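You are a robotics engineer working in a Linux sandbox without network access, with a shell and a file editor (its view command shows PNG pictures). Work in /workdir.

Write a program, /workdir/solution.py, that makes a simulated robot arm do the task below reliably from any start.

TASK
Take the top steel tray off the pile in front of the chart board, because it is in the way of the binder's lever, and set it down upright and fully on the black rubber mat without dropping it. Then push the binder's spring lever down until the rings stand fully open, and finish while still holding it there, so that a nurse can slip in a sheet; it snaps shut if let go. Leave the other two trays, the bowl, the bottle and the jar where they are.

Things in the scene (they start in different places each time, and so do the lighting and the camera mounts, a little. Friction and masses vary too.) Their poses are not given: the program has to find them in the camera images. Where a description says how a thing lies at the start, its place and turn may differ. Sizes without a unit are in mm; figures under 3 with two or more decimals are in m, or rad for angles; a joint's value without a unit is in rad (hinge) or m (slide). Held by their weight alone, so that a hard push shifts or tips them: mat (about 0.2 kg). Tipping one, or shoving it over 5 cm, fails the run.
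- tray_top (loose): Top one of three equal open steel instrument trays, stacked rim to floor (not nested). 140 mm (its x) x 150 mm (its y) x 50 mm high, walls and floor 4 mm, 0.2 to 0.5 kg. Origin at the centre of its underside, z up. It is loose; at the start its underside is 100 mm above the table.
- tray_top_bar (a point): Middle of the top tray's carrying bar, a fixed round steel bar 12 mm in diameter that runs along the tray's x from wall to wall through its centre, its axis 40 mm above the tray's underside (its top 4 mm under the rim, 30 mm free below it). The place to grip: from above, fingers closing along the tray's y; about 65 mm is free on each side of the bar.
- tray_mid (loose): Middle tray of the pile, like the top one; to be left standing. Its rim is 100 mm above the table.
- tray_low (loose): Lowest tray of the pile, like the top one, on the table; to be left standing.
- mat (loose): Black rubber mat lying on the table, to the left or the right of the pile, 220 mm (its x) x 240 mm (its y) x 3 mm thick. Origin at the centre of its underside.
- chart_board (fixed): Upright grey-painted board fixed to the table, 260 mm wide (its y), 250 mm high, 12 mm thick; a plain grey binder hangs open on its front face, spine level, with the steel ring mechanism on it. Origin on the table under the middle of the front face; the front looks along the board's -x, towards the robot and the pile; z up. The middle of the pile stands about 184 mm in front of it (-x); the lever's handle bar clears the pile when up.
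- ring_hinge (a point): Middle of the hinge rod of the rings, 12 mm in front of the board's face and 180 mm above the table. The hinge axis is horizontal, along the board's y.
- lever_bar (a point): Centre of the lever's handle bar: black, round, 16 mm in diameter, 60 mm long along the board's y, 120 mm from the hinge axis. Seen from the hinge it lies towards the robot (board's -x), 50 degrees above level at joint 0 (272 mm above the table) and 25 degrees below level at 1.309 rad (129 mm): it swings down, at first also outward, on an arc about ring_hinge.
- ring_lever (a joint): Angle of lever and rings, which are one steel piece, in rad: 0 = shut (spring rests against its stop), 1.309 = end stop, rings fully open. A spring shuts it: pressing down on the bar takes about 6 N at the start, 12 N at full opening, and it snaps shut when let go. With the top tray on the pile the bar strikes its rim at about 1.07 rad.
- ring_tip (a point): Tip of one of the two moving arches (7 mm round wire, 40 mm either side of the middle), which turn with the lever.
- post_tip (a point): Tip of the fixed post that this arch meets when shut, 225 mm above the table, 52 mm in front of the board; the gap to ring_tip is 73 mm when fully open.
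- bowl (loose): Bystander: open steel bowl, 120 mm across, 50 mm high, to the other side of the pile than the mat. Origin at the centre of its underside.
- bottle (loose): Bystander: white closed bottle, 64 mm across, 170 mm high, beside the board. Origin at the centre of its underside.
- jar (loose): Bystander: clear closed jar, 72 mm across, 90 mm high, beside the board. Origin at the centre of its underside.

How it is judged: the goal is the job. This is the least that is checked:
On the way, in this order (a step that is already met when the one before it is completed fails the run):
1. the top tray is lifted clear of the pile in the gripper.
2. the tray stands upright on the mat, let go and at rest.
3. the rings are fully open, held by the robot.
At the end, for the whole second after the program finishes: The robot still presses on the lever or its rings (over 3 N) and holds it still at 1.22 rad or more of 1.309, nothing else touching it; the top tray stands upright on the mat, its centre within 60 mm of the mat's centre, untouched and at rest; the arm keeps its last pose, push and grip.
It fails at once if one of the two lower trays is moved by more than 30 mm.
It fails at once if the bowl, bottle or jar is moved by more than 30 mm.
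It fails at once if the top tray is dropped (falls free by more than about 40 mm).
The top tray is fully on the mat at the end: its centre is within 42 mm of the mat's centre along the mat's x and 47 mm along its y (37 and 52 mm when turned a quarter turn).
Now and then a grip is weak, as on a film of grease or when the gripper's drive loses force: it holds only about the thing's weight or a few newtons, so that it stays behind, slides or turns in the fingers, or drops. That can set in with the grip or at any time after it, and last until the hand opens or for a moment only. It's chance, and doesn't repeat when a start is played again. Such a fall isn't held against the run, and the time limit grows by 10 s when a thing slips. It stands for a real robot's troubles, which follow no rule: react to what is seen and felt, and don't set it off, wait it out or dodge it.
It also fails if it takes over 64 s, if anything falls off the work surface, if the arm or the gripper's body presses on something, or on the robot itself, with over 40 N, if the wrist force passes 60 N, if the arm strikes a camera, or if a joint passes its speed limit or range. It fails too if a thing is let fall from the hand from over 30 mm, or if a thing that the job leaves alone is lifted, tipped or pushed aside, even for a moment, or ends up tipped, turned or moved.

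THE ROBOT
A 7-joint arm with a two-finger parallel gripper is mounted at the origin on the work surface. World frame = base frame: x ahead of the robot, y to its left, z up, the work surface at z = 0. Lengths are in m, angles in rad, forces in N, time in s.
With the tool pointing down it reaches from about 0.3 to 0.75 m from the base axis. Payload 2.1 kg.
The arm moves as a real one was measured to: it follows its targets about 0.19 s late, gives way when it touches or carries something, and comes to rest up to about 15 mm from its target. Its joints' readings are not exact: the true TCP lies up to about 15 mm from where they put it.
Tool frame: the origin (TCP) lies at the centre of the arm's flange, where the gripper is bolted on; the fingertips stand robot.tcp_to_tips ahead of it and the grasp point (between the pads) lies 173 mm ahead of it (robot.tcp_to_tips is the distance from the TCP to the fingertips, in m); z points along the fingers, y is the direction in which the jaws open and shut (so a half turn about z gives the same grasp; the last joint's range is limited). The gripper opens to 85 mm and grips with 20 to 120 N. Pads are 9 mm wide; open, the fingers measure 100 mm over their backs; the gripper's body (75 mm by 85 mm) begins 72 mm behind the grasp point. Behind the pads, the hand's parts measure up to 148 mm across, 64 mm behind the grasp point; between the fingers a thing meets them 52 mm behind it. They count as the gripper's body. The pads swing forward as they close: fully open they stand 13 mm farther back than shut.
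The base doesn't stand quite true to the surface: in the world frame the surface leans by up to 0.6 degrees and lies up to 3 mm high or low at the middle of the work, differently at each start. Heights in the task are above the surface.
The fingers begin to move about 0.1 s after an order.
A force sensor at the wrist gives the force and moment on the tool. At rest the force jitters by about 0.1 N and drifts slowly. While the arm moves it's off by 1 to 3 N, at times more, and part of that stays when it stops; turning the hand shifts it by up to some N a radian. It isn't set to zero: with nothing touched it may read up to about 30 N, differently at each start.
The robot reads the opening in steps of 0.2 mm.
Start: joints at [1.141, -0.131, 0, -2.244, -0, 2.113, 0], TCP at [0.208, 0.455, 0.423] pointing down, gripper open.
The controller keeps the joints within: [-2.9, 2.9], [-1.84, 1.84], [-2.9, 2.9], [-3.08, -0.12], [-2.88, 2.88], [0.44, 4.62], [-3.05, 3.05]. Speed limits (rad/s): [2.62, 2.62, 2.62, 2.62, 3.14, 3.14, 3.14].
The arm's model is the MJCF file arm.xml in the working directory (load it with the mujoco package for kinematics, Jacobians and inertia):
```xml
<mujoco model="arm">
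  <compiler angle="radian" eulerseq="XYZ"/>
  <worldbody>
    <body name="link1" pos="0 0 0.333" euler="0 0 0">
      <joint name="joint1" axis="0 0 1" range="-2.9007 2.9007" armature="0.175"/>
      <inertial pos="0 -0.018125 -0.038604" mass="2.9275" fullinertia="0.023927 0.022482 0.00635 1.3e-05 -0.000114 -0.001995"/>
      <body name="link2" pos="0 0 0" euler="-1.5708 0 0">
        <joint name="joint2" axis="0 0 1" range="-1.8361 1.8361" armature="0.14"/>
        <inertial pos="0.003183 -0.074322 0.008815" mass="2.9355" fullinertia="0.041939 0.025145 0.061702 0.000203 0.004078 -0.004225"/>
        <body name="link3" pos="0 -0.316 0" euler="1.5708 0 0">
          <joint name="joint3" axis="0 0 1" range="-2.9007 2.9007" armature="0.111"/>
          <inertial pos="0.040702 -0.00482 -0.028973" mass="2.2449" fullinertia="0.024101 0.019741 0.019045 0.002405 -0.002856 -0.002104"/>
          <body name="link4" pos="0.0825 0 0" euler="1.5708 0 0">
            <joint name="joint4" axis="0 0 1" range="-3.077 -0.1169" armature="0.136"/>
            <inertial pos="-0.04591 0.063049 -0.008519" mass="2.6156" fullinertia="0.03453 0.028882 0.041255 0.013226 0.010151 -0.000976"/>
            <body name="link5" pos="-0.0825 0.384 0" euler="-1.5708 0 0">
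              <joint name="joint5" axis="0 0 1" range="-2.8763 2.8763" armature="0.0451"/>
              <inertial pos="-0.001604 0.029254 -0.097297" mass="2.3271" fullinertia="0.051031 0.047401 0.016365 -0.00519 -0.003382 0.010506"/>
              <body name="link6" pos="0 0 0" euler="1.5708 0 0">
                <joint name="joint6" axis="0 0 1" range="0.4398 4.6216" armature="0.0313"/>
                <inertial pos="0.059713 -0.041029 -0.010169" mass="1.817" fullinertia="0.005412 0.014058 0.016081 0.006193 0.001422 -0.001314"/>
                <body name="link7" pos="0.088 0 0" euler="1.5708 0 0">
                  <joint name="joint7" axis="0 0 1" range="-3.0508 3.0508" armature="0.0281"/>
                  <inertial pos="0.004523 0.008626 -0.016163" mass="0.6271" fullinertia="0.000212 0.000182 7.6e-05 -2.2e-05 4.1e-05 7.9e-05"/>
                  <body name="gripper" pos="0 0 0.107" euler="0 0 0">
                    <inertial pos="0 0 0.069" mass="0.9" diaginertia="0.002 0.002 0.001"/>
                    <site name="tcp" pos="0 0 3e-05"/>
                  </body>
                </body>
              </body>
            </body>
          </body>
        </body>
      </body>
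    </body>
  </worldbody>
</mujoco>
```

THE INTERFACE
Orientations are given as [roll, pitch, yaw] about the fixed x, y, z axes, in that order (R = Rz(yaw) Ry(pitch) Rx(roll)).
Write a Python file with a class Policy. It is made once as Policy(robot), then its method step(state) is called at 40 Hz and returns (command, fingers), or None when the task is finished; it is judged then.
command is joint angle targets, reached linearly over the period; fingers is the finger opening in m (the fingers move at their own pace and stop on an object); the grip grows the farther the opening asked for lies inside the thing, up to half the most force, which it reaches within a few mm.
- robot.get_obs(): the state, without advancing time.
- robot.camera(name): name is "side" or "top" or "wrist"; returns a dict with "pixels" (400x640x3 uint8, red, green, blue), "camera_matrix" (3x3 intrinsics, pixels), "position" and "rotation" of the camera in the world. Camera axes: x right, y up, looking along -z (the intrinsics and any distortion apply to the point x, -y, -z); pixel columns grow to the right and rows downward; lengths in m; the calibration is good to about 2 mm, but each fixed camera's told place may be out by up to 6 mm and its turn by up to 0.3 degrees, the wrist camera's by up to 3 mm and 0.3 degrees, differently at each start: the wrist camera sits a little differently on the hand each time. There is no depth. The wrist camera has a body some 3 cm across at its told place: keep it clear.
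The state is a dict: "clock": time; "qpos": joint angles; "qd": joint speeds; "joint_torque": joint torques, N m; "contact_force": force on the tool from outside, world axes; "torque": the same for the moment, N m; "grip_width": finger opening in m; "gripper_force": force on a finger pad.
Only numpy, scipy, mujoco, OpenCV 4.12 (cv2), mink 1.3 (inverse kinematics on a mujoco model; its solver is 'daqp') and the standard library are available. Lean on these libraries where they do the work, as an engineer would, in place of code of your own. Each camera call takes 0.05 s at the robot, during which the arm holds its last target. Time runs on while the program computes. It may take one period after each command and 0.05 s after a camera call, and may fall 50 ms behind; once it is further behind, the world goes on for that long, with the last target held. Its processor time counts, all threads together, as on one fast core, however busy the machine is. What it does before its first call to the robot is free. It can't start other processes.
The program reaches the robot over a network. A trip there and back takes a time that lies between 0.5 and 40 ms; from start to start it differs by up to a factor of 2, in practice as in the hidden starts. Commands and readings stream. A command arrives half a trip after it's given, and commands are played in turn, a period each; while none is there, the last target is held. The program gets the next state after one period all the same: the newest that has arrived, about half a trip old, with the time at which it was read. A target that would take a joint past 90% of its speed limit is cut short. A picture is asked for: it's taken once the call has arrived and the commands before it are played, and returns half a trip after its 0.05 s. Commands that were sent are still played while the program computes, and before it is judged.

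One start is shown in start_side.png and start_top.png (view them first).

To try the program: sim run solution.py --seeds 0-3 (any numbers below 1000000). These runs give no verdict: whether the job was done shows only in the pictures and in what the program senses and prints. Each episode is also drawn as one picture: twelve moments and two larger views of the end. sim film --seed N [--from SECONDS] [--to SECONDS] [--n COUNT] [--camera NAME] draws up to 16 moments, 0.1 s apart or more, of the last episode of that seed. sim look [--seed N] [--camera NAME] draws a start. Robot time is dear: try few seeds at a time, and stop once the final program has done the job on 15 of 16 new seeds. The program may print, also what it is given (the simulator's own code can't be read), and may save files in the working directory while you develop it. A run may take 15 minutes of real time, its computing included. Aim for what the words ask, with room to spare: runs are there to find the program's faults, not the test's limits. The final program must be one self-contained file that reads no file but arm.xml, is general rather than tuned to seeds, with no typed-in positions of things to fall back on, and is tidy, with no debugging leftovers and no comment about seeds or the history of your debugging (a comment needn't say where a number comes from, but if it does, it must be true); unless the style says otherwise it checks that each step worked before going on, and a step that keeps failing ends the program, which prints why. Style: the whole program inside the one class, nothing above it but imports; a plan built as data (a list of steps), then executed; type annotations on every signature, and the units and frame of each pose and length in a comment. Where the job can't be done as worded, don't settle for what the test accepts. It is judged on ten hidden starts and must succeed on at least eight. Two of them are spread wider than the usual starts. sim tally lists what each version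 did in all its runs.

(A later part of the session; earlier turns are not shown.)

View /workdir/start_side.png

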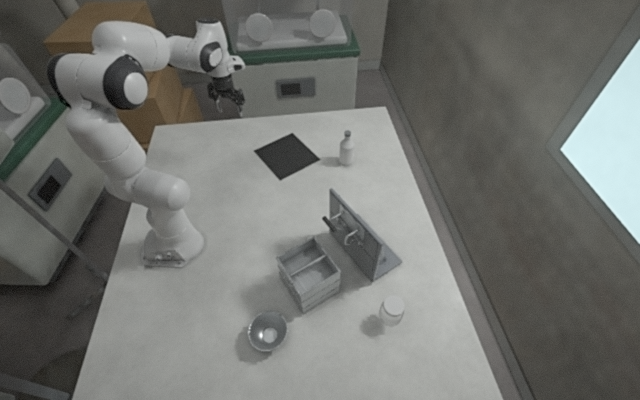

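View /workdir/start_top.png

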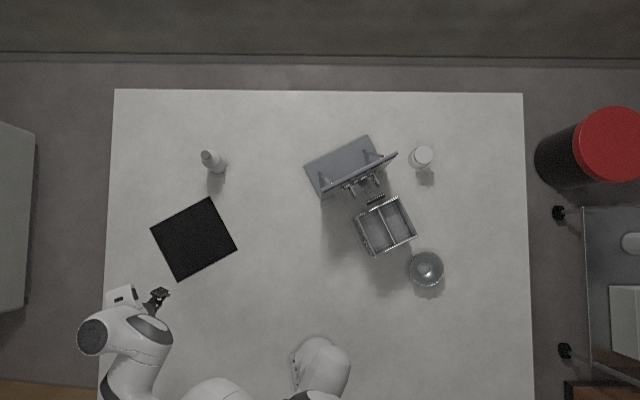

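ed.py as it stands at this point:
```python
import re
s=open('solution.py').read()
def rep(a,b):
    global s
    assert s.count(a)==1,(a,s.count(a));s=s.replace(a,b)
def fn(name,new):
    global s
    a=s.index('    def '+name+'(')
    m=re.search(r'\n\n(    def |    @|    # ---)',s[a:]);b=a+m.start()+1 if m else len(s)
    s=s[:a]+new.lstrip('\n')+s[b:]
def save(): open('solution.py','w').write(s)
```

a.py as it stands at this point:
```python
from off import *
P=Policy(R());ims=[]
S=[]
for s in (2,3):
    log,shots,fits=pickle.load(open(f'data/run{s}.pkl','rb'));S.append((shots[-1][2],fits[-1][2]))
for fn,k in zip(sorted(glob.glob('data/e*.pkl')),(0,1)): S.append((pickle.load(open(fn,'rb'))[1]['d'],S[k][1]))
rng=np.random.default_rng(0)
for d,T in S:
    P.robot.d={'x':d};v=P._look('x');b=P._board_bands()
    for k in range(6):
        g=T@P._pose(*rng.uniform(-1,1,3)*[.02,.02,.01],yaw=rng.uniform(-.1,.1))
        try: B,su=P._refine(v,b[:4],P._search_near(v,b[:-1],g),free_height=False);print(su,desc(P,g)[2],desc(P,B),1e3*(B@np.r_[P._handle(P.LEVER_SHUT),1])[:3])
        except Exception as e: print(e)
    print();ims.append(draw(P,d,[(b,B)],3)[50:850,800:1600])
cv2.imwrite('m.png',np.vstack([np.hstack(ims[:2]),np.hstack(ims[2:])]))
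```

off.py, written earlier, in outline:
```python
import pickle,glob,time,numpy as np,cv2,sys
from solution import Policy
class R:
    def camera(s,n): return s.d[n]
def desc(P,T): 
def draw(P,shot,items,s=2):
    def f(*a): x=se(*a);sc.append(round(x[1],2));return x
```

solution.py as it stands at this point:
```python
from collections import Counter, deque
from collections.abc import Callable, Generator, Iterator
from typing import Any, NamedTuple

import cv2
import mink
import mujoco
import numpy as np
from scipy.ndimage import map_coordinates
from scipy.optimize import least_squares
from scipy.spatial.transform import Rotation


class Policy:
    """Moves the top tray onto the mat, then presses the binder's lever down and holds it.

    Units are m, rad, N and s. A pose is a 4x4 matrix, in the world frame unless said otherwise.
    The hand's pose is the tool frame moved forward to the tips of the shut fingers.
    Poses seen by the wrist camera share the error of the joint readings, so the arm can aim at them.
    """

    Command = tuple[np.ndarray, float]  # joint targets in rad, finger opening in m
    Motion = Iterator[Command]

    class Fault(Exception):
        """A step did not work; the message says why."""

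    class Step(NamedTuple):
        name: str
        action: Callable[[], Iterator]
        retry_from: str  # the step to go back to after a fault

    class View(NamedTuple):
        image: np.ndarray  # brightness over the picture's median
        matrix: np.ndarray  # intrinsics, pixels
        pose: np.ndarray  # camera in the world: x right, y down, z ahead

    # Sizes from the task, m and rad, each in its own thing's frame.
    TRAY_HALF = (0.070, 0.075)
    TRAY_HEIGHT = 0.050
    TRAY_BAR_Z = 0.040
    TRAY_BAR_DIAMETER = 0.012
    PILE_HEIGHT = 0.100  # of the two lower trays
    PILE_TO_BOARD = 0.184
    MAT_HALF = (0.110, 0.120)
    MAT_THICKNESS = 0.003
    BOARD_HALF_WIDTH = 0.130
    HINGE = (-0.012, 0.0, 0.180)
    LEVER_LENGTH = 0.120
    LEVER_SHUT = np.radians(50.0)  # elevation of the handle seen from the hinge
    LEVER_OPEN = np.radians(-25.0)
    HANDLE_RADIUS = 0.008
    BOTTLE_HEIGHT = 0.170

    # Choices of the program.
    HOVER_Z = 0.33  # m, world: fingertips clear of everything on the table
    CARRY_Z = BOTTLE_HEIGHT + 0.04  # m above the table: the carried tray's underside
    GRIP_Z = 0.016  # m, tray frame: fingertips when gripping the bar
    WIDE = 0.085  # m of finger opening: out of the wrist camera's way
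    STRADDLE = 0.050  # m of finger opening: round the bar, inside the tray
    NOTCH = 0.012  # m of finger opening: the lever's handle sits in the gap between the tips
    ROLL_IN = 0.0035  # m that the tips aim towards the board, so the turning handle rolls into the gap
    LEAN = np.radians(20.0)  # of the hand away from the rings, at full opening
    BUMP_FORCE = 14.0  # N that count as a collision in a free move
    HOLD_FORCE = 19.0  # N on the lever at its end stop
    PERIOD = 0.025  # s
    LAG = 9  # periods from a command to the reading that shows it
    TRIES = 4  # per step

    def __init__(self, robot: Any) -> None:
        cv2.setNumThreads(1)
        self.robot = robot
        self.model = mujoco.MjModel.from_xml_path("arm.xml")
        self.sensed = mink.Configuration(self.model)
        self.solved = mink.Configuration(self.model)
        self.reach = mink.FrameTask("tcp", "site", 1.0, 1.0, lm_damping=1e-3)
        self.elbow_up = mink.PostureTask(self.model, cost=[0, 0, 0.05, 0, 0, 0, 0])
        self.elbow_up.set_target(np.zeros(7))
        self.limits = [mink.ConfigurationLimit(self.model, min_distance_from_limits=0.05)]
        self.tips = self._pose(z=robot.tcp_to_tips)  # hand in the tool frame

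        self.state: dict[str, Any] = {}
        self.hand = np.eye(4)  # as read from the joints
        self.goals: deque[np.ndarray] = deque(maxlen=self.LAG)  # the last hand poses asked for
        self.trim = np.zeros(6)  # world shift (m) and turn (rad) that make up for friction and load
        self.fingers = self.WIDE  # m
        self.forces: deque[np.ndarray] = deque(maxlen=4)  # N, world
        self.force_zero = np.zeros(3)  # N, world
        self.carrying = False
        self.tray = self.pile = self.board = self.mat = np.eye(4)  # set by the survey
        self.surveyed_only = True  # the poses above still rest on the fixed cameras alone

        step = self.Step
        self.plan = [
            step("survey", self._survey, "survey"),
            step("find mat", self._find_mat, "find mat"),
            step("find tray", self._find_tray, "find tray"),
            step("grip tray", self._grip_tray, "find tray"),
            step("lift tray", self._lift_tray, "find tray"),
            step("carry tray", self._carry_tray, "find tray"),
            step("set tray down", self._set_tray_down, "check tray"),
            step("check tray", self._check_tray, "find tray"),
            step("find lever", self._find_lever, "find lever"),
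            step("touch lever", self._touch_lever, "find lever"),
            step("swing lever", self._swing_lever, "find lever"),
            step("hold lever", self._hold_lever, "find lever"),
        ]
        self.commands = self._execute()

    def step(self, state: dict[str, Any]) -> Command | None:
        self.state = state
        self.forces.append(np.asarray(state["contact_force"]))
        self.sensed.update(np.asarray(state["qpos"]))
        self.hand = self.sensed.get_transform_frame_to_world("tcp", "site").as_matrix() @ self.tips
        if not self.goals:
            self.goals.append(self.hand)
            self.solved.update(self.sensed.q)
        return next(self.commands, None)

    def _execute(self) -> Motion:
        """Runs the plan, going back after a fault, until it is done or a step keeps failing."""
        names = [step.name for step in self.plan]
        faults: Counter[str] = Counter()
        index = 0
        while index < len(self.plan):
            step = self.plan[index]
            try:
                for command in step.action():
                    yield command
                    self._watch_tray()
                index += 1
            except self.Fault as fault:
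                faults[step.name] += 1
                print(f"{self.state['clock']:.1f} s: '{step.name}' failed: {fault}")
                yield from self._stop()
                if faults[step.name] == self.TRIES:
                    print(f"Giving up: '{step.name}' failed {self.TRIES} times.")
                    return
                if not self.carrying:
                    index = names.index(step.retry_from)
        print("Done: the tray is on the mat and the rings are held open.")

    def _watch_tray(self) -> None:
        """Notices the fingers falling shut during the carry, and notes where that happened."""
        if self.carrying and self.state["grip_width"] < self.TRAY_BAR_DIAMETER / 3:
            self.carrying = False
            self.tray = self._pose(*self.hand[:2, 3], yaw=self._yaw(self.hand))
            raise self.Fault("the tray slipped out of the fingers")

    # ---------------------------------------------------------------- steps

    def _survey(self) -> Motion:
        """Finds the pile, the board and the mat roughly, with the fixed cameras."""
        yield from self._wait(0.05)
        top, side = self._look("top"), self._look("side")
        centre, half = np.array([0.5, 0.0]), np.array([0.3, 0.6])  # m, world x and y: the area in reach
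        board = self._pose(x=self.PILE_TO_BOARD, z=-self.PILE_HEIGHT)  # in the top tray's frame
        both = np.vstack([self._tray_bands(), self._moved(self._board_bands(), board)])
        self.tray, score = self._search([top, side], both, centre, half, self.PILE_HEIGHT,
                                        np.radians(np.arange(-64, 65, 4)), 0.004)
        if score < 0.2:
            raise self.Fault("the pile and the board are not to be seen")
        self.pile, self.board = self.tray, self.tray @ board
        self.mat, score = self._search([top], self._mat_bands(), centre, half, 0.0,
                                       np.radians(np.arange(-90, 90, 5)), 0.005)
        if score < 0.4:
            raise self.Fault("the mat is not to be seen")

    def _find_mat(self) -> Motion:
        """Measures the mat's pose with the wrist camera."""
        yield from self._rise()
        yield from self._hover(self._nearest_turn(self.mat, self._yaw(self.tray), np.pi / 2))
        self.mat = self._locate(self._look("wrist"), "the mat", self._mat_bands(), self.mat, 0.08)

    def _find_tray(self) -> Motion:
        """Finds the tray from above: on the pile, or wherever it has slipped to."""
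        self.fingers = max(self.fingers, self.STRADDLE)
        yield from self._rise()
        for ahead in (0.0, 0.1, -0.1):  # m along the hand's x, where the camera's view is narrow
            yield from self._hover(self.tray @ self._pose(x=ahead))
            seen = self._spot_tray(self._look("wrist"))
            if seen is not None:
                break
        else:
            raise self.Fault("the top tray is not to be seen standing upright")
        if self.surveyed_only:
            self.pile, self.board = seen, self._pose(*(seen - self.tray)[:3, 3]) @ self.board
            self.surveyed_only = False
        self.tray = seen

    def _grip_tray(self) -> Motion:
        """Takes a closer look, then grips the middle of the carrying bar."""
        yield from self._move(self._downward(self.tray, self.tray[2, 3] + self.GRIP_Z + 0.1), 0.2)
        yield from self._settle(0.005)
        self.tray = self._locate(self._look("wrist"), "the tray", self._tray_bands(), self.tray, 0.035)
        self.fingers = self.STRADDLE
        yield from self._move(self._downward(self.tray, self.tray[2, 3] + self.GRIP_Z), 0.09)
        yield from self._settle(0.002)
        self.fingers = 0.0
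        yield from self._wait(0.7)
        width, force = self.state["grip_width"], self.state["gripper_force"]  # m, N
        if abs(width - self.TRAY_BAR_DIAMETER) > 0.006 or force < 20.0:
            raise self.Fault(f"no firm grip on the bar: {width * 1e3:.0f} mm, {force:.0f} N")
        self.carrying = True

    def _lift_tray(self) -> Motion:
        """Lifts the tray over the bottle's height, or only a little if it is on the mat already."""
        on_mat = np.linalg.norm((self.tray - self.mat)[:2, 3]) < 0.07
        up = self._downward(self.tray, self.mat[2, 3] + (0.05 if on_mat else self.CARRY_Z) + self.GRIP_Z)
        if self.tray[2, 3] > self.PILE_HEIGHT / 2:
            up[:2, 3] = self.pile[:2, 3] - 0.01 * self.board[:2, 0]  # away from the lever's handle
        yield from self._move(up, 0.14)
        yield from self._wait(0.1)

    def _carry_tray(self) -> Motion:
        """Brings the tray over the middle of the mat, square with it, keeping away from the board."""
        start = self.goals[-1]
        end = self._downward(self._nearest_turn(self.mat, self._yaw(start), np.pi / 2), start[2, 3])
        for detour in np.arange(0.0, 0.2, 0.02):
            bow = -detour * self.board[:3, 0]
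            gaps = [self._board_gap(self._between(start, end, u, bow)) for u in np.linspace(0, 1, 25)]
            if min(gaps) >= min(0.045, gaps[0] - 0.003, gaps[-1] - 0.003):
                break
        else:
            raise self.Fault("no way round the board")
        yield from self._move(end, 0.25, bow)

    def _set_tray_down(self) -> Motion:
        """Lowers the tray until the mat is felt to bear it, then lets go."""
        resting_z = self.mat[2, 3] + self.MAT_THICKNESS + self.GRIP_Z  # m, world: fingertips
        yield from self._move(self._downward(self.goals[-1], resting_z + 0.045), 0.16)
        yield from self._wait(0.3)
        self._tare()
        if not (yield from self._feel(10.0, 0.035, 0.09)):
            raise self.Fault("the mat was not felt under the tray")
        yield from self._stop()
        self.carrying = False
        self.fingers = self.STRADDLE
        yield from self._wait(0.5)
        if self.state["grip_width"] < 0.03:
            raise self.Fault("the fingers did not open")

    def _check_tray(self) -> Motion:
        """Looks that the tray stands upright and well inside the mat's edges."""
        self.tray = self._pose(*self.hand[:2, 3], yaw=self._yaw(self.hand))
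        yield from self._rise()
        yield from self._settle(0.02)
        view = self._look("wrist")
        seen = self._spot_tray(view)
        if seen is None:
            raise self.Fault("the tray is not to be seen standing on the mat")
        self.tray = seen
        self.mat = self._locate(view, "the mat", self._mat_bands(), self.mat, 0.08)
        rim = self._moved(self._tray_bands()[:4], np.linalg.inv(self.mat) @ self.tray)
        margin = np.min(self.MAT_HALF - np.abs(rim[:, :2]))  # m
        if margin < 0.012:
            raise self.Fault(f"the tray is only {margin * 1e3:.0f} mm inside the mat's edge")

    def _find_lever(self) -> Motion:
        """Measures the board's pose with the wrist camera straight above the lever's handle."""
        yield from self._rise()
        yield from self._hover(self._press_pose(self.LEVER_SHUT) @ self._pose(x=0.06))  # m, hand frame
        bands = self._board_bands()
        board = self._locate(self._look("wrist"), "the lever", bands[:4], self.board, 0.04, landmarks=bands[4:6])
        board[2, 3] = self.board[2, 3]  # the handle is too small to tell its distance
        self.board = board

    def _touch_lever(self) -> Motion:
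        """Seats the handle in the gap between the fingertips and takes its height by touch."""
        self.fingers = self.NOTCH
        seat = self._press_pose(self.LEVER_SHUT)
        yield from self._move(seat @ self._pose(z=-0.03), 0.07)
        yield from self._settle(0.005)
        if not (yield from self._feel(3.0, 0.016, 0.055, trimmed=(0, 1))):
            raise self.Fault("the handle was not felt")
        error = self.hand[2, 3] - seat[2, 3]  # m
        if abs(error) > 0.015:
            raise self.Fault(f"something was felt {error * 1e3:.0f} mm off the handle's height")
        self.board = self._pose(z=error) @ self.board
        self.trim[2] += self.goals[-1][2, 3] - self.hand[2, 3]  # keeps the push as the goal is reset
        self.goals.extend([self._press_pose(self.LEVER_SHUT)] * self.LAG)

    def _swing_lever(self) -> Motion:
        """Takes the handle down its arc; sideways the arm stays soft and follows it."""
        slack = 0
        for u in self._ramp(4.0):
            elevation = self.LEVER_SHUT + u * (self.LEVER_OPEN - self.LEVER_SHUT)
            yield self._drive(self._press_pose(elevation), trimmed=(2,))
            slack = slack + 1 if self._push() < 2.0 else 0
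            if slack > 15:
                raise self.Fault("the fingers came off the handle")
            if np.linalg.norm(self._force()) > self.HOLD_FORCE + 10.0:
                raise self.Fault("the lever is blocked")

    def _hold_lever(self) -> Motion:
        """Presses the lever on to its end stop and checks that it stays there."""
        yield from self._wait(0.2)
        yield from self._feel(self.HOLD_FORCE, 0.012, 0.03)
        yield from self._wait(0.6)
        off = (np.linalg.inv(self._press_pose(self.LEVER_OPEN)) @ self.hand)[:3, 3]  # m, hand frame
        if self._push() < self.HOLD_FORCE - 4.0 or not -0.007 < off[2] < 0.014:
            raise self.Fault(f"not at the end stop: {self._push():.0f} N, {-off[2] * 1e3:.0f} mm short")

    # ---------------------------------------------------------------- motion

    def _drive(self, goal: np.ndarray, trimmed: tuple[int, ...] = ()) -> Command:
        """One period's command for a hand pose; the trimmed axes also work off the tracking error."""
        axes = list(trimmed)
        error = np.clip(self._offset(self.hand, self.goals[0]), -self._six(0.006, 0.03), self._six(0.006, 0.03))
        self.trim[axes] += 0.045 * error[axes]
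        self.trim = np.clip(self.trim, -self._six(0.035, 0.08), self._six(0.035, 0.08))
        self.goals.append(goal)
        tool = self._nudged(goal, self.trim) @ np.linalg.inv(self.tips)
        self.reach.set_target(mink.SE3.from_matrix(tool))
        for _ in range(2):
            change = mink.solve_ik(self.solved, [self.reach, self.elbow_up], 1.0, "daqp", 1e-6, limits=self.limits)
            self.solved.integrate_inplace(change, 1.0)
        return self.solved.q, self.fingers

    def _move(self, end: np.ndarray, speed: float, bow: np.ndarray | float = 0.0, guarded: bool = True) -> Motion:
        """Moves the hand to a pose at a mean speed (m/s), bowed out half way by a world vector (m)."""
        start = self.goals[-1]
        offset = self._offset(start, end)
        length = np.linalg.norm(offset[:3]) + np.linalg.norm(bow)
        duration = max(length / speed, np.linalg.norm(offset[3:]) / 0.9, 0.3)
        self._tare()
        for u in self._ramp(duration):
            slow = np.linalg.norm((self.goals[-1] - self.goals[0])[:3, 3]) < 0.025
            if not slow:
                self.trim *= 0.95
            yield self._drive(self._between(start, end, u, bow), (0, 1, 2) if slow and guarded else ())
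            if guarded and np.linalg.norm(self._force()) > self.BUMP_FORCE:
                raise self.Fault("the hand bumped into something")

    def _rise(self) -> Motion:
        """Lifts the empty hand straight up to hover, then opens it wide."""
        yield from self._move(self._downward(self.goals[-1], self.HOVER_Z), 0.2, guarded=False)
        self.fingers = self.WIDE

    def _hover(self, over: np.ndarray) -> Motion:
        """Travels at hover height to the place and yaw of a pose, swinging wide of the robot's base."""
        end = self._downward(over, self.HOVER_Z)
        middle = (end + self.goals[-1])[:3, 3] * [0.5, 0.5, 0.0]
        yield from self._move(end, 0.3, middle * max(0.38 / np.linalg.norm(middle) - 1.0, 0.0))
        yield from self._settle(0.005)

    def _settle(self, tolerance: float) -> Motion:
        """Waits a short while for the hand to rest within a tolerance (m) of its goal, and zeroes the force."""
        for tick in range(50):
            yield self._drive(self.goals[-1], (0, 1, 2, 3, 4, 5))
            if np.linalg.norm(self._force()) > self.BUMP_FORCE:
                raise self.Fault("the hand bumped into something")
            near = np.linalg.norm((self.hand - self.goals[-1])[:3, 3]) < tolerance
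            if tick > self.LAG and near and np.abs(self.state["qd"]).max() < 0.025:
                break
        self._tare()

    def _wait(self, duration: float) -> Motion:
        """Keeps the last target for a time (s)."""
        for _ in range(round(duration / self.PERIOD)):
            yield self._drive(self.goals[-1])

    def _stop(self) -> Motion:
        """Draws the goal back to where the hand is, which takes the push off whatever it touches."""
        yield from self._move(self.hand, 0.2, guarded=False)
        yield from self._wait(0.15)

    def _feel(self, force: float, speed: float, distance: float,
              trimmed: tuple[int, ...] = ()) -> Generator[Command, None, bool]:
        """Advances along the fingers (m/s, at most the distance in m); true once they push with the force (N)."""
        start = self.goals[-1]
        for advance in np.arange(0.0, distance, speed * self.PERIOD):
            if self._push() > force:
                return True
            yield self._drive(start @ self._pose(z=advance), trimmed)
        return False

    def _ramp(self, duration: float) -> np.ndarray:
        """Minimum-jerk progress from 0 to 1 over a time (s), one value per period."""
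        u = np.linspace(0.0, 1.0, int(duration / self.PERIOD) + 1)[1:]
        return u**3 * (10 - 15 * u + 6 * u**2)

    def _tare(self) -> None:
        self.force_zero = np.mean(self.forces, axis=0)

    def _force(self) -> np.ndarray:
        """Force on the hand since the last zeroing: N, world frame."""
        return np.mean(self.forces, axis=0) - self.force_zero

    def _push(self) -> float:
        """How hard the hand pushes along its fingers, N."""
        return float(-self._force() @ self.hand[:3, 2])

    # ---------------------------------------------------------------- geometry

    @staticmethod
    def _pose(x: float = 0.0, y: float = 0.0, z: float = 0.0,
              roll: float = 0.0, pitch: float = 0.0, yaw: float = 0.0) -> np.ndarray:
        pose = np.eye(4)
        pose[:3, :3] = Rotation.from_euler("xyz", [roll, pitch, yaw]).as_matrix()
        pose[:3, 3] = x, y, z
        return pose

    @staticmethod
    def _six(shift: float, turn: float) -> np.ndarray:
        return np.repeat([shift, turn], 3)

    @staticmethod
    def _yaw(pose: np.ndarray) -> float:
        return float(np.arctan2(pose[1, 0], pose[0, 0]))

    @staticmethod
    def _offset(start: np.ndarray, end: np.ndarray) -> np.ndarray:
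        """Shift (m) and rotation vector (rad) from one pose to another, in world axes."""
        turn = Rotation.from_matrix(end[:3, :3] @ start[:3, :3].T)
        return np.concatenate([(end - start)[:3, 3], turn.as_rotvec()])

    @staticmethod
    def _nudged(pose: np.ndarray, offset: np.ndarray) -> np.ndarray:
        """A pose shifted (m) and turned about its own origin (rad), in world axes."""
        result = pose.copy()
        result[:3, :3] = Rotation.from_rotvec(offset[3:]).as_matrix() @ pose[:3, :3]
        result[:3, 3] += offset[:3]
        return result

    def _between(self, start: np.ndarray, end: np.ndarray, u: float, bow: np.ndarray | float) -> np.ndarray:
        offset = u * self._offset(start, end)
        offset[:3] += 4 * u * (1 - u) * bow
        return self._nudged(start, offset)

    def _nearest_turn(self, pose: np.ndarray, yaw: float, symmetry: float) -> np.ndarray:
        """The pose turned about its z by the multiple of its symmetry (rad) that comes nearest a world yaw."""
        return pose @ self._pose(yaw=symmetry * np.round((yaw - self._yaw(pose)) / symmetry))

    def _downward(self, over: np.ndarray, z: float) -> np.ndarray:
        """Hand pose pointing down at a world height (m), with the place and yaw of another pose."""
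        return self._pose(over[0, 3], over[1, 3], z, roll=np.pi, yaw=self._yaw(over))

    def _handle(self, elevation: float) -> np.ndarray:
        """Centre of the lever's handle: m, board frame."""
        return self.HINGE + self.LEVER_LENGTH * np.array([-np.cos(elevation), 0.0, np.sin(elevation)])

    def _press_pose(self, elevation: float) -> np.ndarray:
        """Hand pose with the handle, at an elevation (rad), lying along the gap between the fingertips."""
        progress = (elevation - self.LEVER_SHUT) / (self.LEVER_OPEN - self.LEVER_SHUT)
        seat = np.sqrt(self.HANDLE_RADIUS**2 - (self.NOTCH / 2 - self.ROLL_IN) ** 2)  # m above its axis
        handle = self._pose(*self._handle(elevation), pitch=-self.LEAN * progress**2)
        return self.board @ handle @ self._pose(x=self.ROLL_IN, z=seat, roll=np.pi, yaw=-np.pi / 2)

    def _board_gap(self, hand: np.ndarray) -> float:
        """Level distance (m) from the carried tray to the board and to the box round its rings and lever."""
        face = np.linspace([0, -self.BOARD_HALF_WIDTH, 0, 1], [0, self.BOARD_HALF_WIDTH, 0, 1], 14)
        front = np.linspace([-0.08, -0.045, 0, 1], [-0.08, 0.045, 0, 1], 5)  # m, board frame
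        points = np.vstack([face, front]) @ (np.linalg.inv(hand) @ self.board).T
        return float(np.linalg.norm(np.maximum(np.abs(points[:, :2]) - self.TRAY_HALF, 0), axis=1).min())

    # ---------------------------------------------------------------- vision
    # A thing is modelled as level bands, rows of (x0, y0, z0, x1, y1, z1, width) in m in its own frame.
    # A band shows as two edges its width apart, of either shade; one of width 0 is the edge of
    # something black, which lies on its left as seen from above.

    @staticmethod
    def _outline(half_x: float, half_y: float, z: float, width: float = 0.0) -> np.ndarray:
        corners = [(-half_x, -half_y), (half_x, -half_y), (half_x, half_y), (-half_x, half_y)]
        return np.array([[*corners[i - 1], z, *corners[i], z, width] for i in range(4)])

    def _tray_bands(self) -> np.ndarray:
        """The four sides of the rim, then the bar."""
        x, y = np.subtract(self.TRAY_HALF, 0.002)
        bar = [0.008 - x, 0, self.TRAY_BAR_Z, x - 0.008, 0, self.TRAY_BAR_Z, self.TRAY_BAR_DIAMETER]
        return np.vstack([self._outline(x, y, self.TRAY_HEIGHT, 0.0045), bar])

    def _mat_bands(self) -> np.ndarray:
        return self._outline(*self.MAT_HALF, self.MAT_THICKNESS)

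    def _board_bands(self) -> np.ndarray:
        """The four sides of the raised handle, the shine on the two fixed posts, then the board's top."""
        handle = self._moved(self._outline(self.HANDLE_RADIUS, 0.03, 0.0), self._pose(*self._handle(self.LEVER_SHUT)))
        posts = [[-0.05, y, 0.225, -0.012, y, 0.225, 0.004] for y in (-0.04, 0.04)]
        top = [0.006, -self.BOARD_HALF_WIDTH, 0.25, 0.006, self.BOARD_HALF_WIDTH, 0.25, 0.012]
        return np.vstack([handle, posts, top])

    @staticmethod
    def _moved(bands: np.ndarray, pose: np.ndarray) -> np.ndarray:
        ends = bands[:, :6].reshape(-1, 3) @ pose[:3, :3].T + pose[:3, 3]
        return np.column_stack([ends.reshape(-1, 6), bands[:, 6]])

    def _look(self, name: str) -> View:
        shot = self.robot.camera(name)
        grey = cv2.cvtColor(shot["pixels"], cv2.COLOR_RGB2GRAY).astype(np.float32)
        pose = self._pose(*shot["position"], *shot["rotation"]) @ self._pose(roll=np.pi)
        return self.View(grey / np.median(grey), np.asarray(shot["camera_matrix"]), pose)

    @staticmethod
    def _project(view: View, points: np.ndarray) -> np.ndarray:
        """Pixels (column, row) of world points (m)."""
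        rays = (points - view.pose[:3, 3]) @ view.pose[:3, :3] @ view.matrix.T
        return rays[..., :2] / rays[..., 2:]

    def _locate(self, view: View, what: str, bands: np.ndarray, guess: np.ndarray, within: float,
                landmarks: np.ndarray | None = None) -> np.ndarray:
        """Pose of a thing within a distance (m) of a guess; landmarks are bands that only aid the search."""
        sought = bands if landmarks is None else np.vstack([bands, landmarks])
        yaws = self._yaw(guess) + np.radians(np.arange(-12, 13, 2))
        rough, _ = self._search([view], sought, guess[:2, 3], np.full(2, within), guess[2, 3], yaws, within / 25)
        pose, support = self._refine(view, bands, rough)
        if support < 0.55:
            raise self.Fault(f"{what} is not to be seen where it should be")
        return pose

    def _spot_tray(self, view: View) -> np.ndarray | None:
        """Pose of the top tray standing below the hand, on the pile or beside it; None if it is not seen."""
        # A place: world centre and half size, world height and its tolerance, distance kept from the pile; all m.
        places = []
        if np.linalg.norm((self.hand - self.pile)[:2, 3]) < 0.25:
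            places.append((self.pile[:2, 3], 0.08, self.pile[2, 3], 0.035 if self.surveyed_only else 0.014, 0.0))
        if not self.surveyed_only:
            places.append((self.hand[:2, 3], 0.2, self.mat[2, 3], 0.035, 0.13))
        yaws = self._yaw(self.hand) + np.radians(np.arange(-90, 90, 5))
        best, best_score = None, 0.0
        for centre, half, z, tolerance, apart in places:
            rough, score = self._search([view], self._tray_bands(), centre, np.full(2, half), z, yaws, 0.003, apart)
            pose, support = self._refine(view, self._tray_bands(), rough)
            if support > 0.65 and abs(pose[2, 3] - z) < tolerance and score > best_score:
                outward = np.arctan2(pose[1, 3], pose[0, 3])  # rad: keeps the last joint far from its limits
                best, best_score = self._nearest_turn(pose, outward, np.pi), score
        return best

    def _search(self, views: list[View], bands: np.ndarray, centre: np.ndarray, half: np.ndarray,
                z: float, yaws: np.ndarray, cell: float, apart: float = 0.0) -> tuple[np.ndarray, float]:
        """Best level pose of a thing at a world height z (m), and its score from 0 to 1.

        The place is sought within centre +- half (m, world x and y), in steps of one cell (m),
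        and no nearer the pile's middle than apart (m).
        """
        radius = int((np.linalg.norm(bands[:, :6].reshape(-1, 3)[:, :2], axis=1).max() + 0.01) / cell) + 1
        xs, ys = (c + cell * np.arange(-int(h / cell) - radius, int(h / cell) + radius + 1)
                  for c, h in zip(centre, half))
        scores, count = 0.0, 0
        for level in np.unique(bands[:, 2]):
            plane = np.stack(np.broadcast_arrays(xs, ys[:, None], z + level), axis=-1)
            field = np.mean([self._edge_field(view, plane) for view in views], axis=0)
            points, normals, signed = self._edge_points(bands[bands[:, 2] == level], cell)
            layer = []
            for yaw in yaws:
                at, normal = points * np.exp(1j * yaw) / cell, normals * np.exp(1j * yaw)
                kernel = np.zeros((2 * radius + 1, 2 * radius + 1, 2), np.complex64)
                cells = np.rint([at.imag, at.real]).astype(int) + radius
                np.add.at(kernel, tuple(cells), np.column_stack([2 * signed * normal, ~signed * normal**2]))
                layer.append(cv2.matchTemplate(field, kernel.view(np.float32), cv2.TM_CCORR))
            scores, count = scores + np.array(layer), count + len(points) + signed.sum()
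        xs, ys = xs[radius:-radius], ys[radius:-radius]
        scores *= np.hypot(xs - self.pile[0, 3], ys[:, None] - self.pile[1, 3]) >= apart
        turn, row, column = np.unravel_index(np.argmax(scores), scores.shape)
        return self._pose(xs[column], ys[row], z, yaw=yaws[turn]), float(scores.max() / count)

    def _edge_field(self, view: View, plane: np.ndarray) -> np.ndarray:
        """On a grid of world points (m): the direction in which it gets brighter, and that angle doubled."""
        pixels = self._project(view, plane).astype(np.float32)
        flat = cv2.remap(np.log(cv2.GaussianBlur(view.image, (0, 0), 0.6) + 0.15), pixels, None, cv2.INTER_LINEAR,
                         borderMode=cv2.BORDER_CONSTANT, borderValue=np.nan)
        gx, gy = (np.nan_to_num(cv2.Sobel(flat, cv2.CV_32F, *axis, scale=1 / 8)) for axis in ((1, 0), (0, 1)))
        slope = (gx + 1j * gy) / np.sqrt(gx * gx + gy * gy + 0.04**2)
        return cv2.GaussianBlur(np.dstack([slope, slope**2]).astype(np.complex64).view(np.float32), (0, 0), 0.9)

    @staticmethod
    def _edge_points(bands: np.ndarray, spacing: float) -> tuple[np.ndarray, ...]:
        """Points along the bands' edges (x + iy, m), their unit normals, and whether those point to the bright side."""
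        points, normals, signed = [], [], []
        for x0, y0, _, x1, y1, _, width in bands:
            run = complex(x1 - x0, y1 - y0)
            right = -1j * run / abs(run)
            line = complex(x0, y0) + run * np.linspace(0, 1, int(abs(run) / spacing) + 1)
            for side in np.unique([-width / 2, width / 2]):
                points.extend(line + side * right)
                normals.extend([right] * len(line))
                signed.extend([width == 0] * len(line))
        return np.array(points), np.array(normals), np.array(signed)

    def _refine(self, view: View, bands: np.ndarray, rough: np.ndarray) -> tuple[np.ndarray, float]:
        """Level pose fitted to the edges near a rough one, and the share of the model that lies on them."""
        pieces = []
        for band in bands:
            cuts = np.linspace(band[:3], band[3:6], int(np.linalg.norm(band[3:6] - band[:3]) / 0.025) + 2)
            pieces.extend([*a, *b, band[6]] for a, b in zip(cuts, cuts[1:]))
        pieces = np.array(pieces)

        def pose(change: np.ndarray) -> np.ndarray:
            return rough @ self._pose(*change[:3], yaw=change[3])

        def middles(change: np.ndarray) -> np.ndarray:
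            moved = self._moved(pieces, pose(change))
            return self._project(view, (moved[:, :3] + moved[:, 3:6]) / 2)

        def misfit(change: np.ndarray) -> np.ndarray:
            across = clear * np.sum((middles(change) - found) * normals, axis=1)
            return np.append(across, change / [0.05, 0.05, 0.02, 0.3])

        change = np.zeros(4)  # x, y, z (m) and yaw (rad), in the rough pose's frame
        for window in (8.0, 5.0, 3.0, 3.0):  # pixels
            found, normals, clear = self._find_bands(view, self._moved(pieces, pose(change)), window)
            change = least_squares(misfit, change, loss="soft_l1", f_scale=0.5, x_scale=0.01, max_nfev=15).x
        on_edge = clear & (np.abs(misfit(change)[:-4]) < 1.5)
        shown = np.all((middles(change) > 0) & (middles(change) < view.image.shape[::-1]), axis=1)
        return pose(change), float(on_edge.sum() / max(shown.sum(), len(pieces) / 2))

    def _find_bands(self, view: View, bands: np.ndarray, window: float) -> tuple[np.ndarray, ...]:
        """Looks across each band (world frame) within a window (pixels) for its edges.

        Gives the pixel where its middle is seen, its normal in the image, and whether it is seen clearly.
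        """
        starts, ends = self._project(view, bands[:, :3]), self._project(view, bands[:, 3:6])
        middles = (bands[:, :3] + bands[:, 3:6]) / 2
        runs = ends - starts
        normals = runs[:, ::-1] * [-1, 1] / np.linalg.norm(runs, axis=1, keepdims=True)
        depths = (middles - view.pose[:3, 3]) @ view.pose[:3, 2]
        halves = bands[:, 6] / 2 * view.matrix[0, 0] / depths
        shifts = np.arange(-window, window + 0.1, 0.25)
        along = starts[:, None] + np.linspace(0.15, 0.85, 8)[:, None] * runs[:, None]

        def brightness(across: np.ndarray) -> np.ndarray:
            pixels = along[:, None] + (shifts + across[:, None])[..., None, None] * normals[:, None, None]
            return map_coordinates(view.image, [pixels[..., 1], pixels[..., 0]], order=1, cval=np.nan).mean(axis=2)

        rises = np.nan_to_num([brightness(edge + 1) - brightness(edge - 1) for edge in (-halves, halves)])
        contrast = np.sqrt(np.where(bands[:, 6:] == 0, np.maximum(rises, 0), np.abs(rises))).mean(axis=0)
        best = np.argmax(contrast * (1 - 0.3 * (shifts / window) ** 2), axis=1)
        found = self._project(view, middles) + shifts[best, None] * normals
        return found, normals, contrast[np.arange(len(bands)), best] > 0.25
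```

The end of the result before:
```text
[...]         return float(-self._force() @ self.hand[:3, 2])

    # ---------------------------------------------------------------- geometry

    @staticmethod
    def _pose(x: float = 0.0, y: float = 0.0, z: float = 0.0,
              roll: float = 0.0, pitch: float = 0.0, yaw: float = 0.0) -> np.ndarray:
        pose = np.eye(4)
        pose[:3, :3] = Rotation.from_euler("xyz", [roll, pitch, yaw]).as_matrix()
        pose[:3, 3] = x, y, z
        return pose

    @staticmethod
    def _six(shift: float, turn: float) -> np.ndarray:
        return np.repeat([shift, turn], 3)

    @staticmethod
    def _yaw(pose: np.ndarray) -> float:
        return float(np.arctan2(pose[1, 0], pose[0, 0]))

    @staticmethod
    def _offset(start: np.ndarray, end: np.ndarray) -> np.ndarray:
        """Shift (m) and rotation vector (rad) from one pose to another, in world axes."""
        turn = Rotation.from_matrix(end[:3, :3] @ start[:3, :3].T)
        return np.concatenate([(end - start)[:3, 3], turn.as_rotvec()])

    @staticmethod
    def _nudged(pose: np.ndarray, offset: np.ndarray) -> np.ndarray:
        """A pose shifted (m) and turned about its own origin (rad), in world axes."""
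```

```bash
cd /workdir; python - <<'E'
from ed import *
rep("        board[2, 3] = self.board[2, 3]  # the handle is too small to tell its distance\n","        board[2, 3] = self.pile[2, 3] - self.PILE_HEIGHT  # the handle is too small to tell its distance\n")
rep("""            self.carrying = False
            self.tray = self._pose""","""            self.carrying = False
            self.fingers = self.STRADDLE
            self.tray = self._pose""")
rep("""    Units are m, rad, N and s. A pose is a 4x4 matrix, in the world frame unless said otherwise.
""","""    Lengths are in m, angles in rad, forces in N and times in s. A pose is a 4x4 matrix in the world
    frame unless said otherwise; in `pose @ offset` the offset is in that pose's own frame.
""")
rep("        self.state = state\n",'        """Takes in the readings and gives the next command, or None when the plan has ended."""\n        self.state = state\n')
rep("self.tray[2, 3] + self.GRIP_Z + 0.1), 0.2)","grip_z + 0.1), 0.2)")
rep('''carrying bar."""
''','''carrying bar."""
        grip_z = self.tray[2, 3] + self.GRIP_Z  # m, world: fingertips
''')
rep("""        self.fingers = self.STRADDLE
        yield from self._move(self._downward(self.tray, self.tray[2, 3] + self.GRIP_Z), 0.09)""","""        grip_z = self.tray[2, 3] + self.GRIP_Z
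        self.fingers = self.STRADDLE
        yield from self._move(self._downward(self.tray, grip_z), 0.09)""")
rep("""[:2, 3]) < 0.07
        up = self._downward(self.tray, self.mat[2, 3] + (0.05 if on_mat else self.CARRY_Z) + self.GRIP_Z)""","""[:2, 3]) < 0.07  # m between their middles
        height = 0.05 if on_mat else self.CARRY_Z  # m above the table: the tray's underside
        up = self._downward(self.tray, self.mat[2, 3] + height + self.GRIP_Z)""")
rep("# away from the lever's handle","# m, world: back from the handle")
rep("np.arange(0.0, 0.2, 0.02):","np.arange(0.0, 0.2, 0.02):  # m along the board's -x, half way")
rep("min(0.045, gaps[0] - 0.003, gaps[-1] - 0.003):","min(0.045, gaps[0] - 0.003, gaps[-1] - 0.003):  # m")
rep("seat @ self._pose(z=-0.03), 0.07)","seat @ self._pose(z=-0.03), 0.07)  # m, hand frame")
rep("error = self.hand[2, 3] - seat[2, 3]  # m","error = self.hand[2, 3] - seat[2, 3]  # m, world z")
rep("np.abs(rim[:, :2]))  # m","np.abs(rim[:, :2]))  # m, mat frame")
rep("        slack = 0\n","        slack = 0  # periods without the spring's push\n")
rep("""        error = np.clip(self._offset(self.hand, self.goals[0]), -self._six(0.006, 0.03), self._six(0.006, 0.03))
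        self.trim[axes] += 0.045 * error[axes]
        self.trim = np.clip(self.trim, -self._six(0.035, 0.08), self._six(0.035, 0.08))
""","""        error = self._capped(self._offset(self.hand, self.goals[0]), 0.006, 0.03)
        self.trim[axes] += 0.045 * error[axes]
        self.trim = self._capped(self.trim, 0.035, 0.08)
""")
fn('_six','''
    def _capped(offset: np.ndarray, shift: float, turn: float) -> np.ndarray:
        """An offset with each axis limited to a shift (m) or a turn (rad)."""
        limit = np.repeat([shift, turn], 3)
        return np.clip(offset, -limit, limit)
''')
rep("[:3, 3]) < 0.025\n","[:3, 3]) < 0.025  # m within the lag\n")
rep("* [0.5, 0.5, 0.0]\n        yield from self._move(end, 0.3, middle * max(0.38 / np.linalg.norm(middle) - 1.0, 0.0))","* [0.5, 0.5, 0.0]  # m, world: half way, on the table\n        bow = middle * max(0.38 / np.linalg.norm(middle) - 1.0, 0.0)  # m, world: out to 0.38 m from the base\n        yield from self._move(end, 0.3, bow)")
rep("""yaw: float = 0.0) -> np.ndarray:
        pose = np.eye(4)""","""yaw: float = 0.0) -> np.ndarray:
        \"\"\"Pose from a place (m) and turns about the fixed axes (rad), in whichever frame they are given.\"\"\"
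        pose = np.eye(4)""")
rep("""bow: np.ndarray | float) -> np.ndarray:
""","""bow: np.ndarray | float) -> np.ndarray:
        \"\"\"The pose a share u of the way along a path that is bowed out by a world vector (m).\"\"\"
""")
rep("""pose: np.ndarray) -> np.ndarray:
        ends =""","""pose: np.ndarray) -> np.ndarray:
        \"\"\"Bands taken from a thing's own frame to the frame its pose is given in.\"\"\"
        ends =""")
rep("""width: float = 0.0) -> np.ndarray:
""","""width: float = 0.0) -> np.ndarray:
        \"\"\"Bands round a level rectangle about the thing's z axis (m).\"\"\"
""")
save()
E
cat > wide.py <<'E'
from off import *
rng=np.random.default_rng(1);res=[]
lim=np.array([2.62]*4+[3.14]*3)
for n in range(120):
    P=Policy(R());q0=np.array([1.141,-.131,0,-2.244,0,2.113,0])
    yaw=rng.uniform(-.8,.8);P.pile=P.tray=P._pose(rng.uniform(.35,.58),rng.uniform(-.22,.22),.1,yaw=yaw)
    P.board=P.pile@P._pose(.184,0,-.1)
    while True:
        P.mat=P._pose(rng.uniform(.27,.58),rng.choice([-1,1])*rng.uniform(.25,.48),0,yaw=rng.uniform(-.8,.8))
        pts=np.array([[x,y,0,1] for x in np.linspace(-.11,.11,8) for y in np.linspace(-.12,.12,8)])@(np.linalg.inv(P.board)@P.mat).T
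        if not ((abs(pts[:,0]+.184)<.075)&(abs(pts[:,1])<.08)).any() and not((abs(pts[:,0]-.05)<.06)&(abs(pts[:,1])<.135)).any(): break
    def plan():
        yield from P._rise();yield from P._hover(P._nearest_turn(P.mat,yaw,np.pi/2));yield from P._hover(P.tray)
        yield from P._move(P._downward(P.tray,.116),.1);yield from P._lift_tray()
        a=len(L);yield from P._carry_tray();seg.extend(L[a:])
        yield from P._move(P._downward(P.goals[-1],.02),.16);yield from P._rise()
        yield from P._hover(P._press_pose(P.LEVER_SHUT)@P._pose(x=.06));yield from P._move(P._press_pose(P.LEVER_SHUT),.07)
        for u in P._ramp(4): yield P._drive(P._press_pose(P.LEVER_SHUT+u*(P.LEVER_OPEN-P.LEVER_SHUT)))
    P.commands=plan();L=[];seg=[];Q=[q0]*9
    try:
        while (c:=P.step(dict(qpos=Q[-8],qd=0*q0,contact_force=np.zeros(3)))) is not None: Q.append(c[0]);L.append(P.goals[-1])
    except P.Fault as e: print(n,e,desc(P,P.pile),desc(P,P.mat));continue
    Q=np.array(Q)
    res.append([(abs(np.diff(Q,axis=0))*40/lim).max(),min(np.hypot(*g[:2,3]) for g in seg),min(P._board_gap(g) for g in seg),Q[:,3].min(),Q[:,3].max(),Q[:,5].min(),abs(Q[:,6]).max(),abs(Q[:,4]).max(),np.linalg.norm((P.hand-P.goals[0])[:3,3])])
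res=np.array(res);print('speed rmin gap q4min q4max q6min q7 q5 err');print(res.min(0));print(np.percentile(res,5,axis=0));print(np.percentile(res,95,axis=0));print(res.max(0))
E
python wide.py; awk 'length>120' solution.py
```

```text
42 no way round the board [362.9 -50.3 100.    0.    0.   30.9] [563.6 399.2   0.    0.    0.    7.8]
76 no way round the board [370.7 147.  100.    0.    0.  -39.5] [ 430.5 -279.6    0.     0.     0.     2.3]
speed rmin gap q4min q4max q6min q7 q5 err
[ 0.3921  0.2777  0.0384 -2.9128 -2.053   1.493   0.8576  0.0147  0.0016]
[ 0.4235  0.3101  0.0425 -2.8415 -2.0323  1.6303  1.0024  0.0699  0.0016]
[ 0.8786  0.521   0.044  -2.3621 -1.1227  1.8372  2.755   0.5353  0.0017]
[ 0.9309  0.5623  0.044  -2.244  -0.774   1.8566  3.0008  0.5613  0.0042]
```

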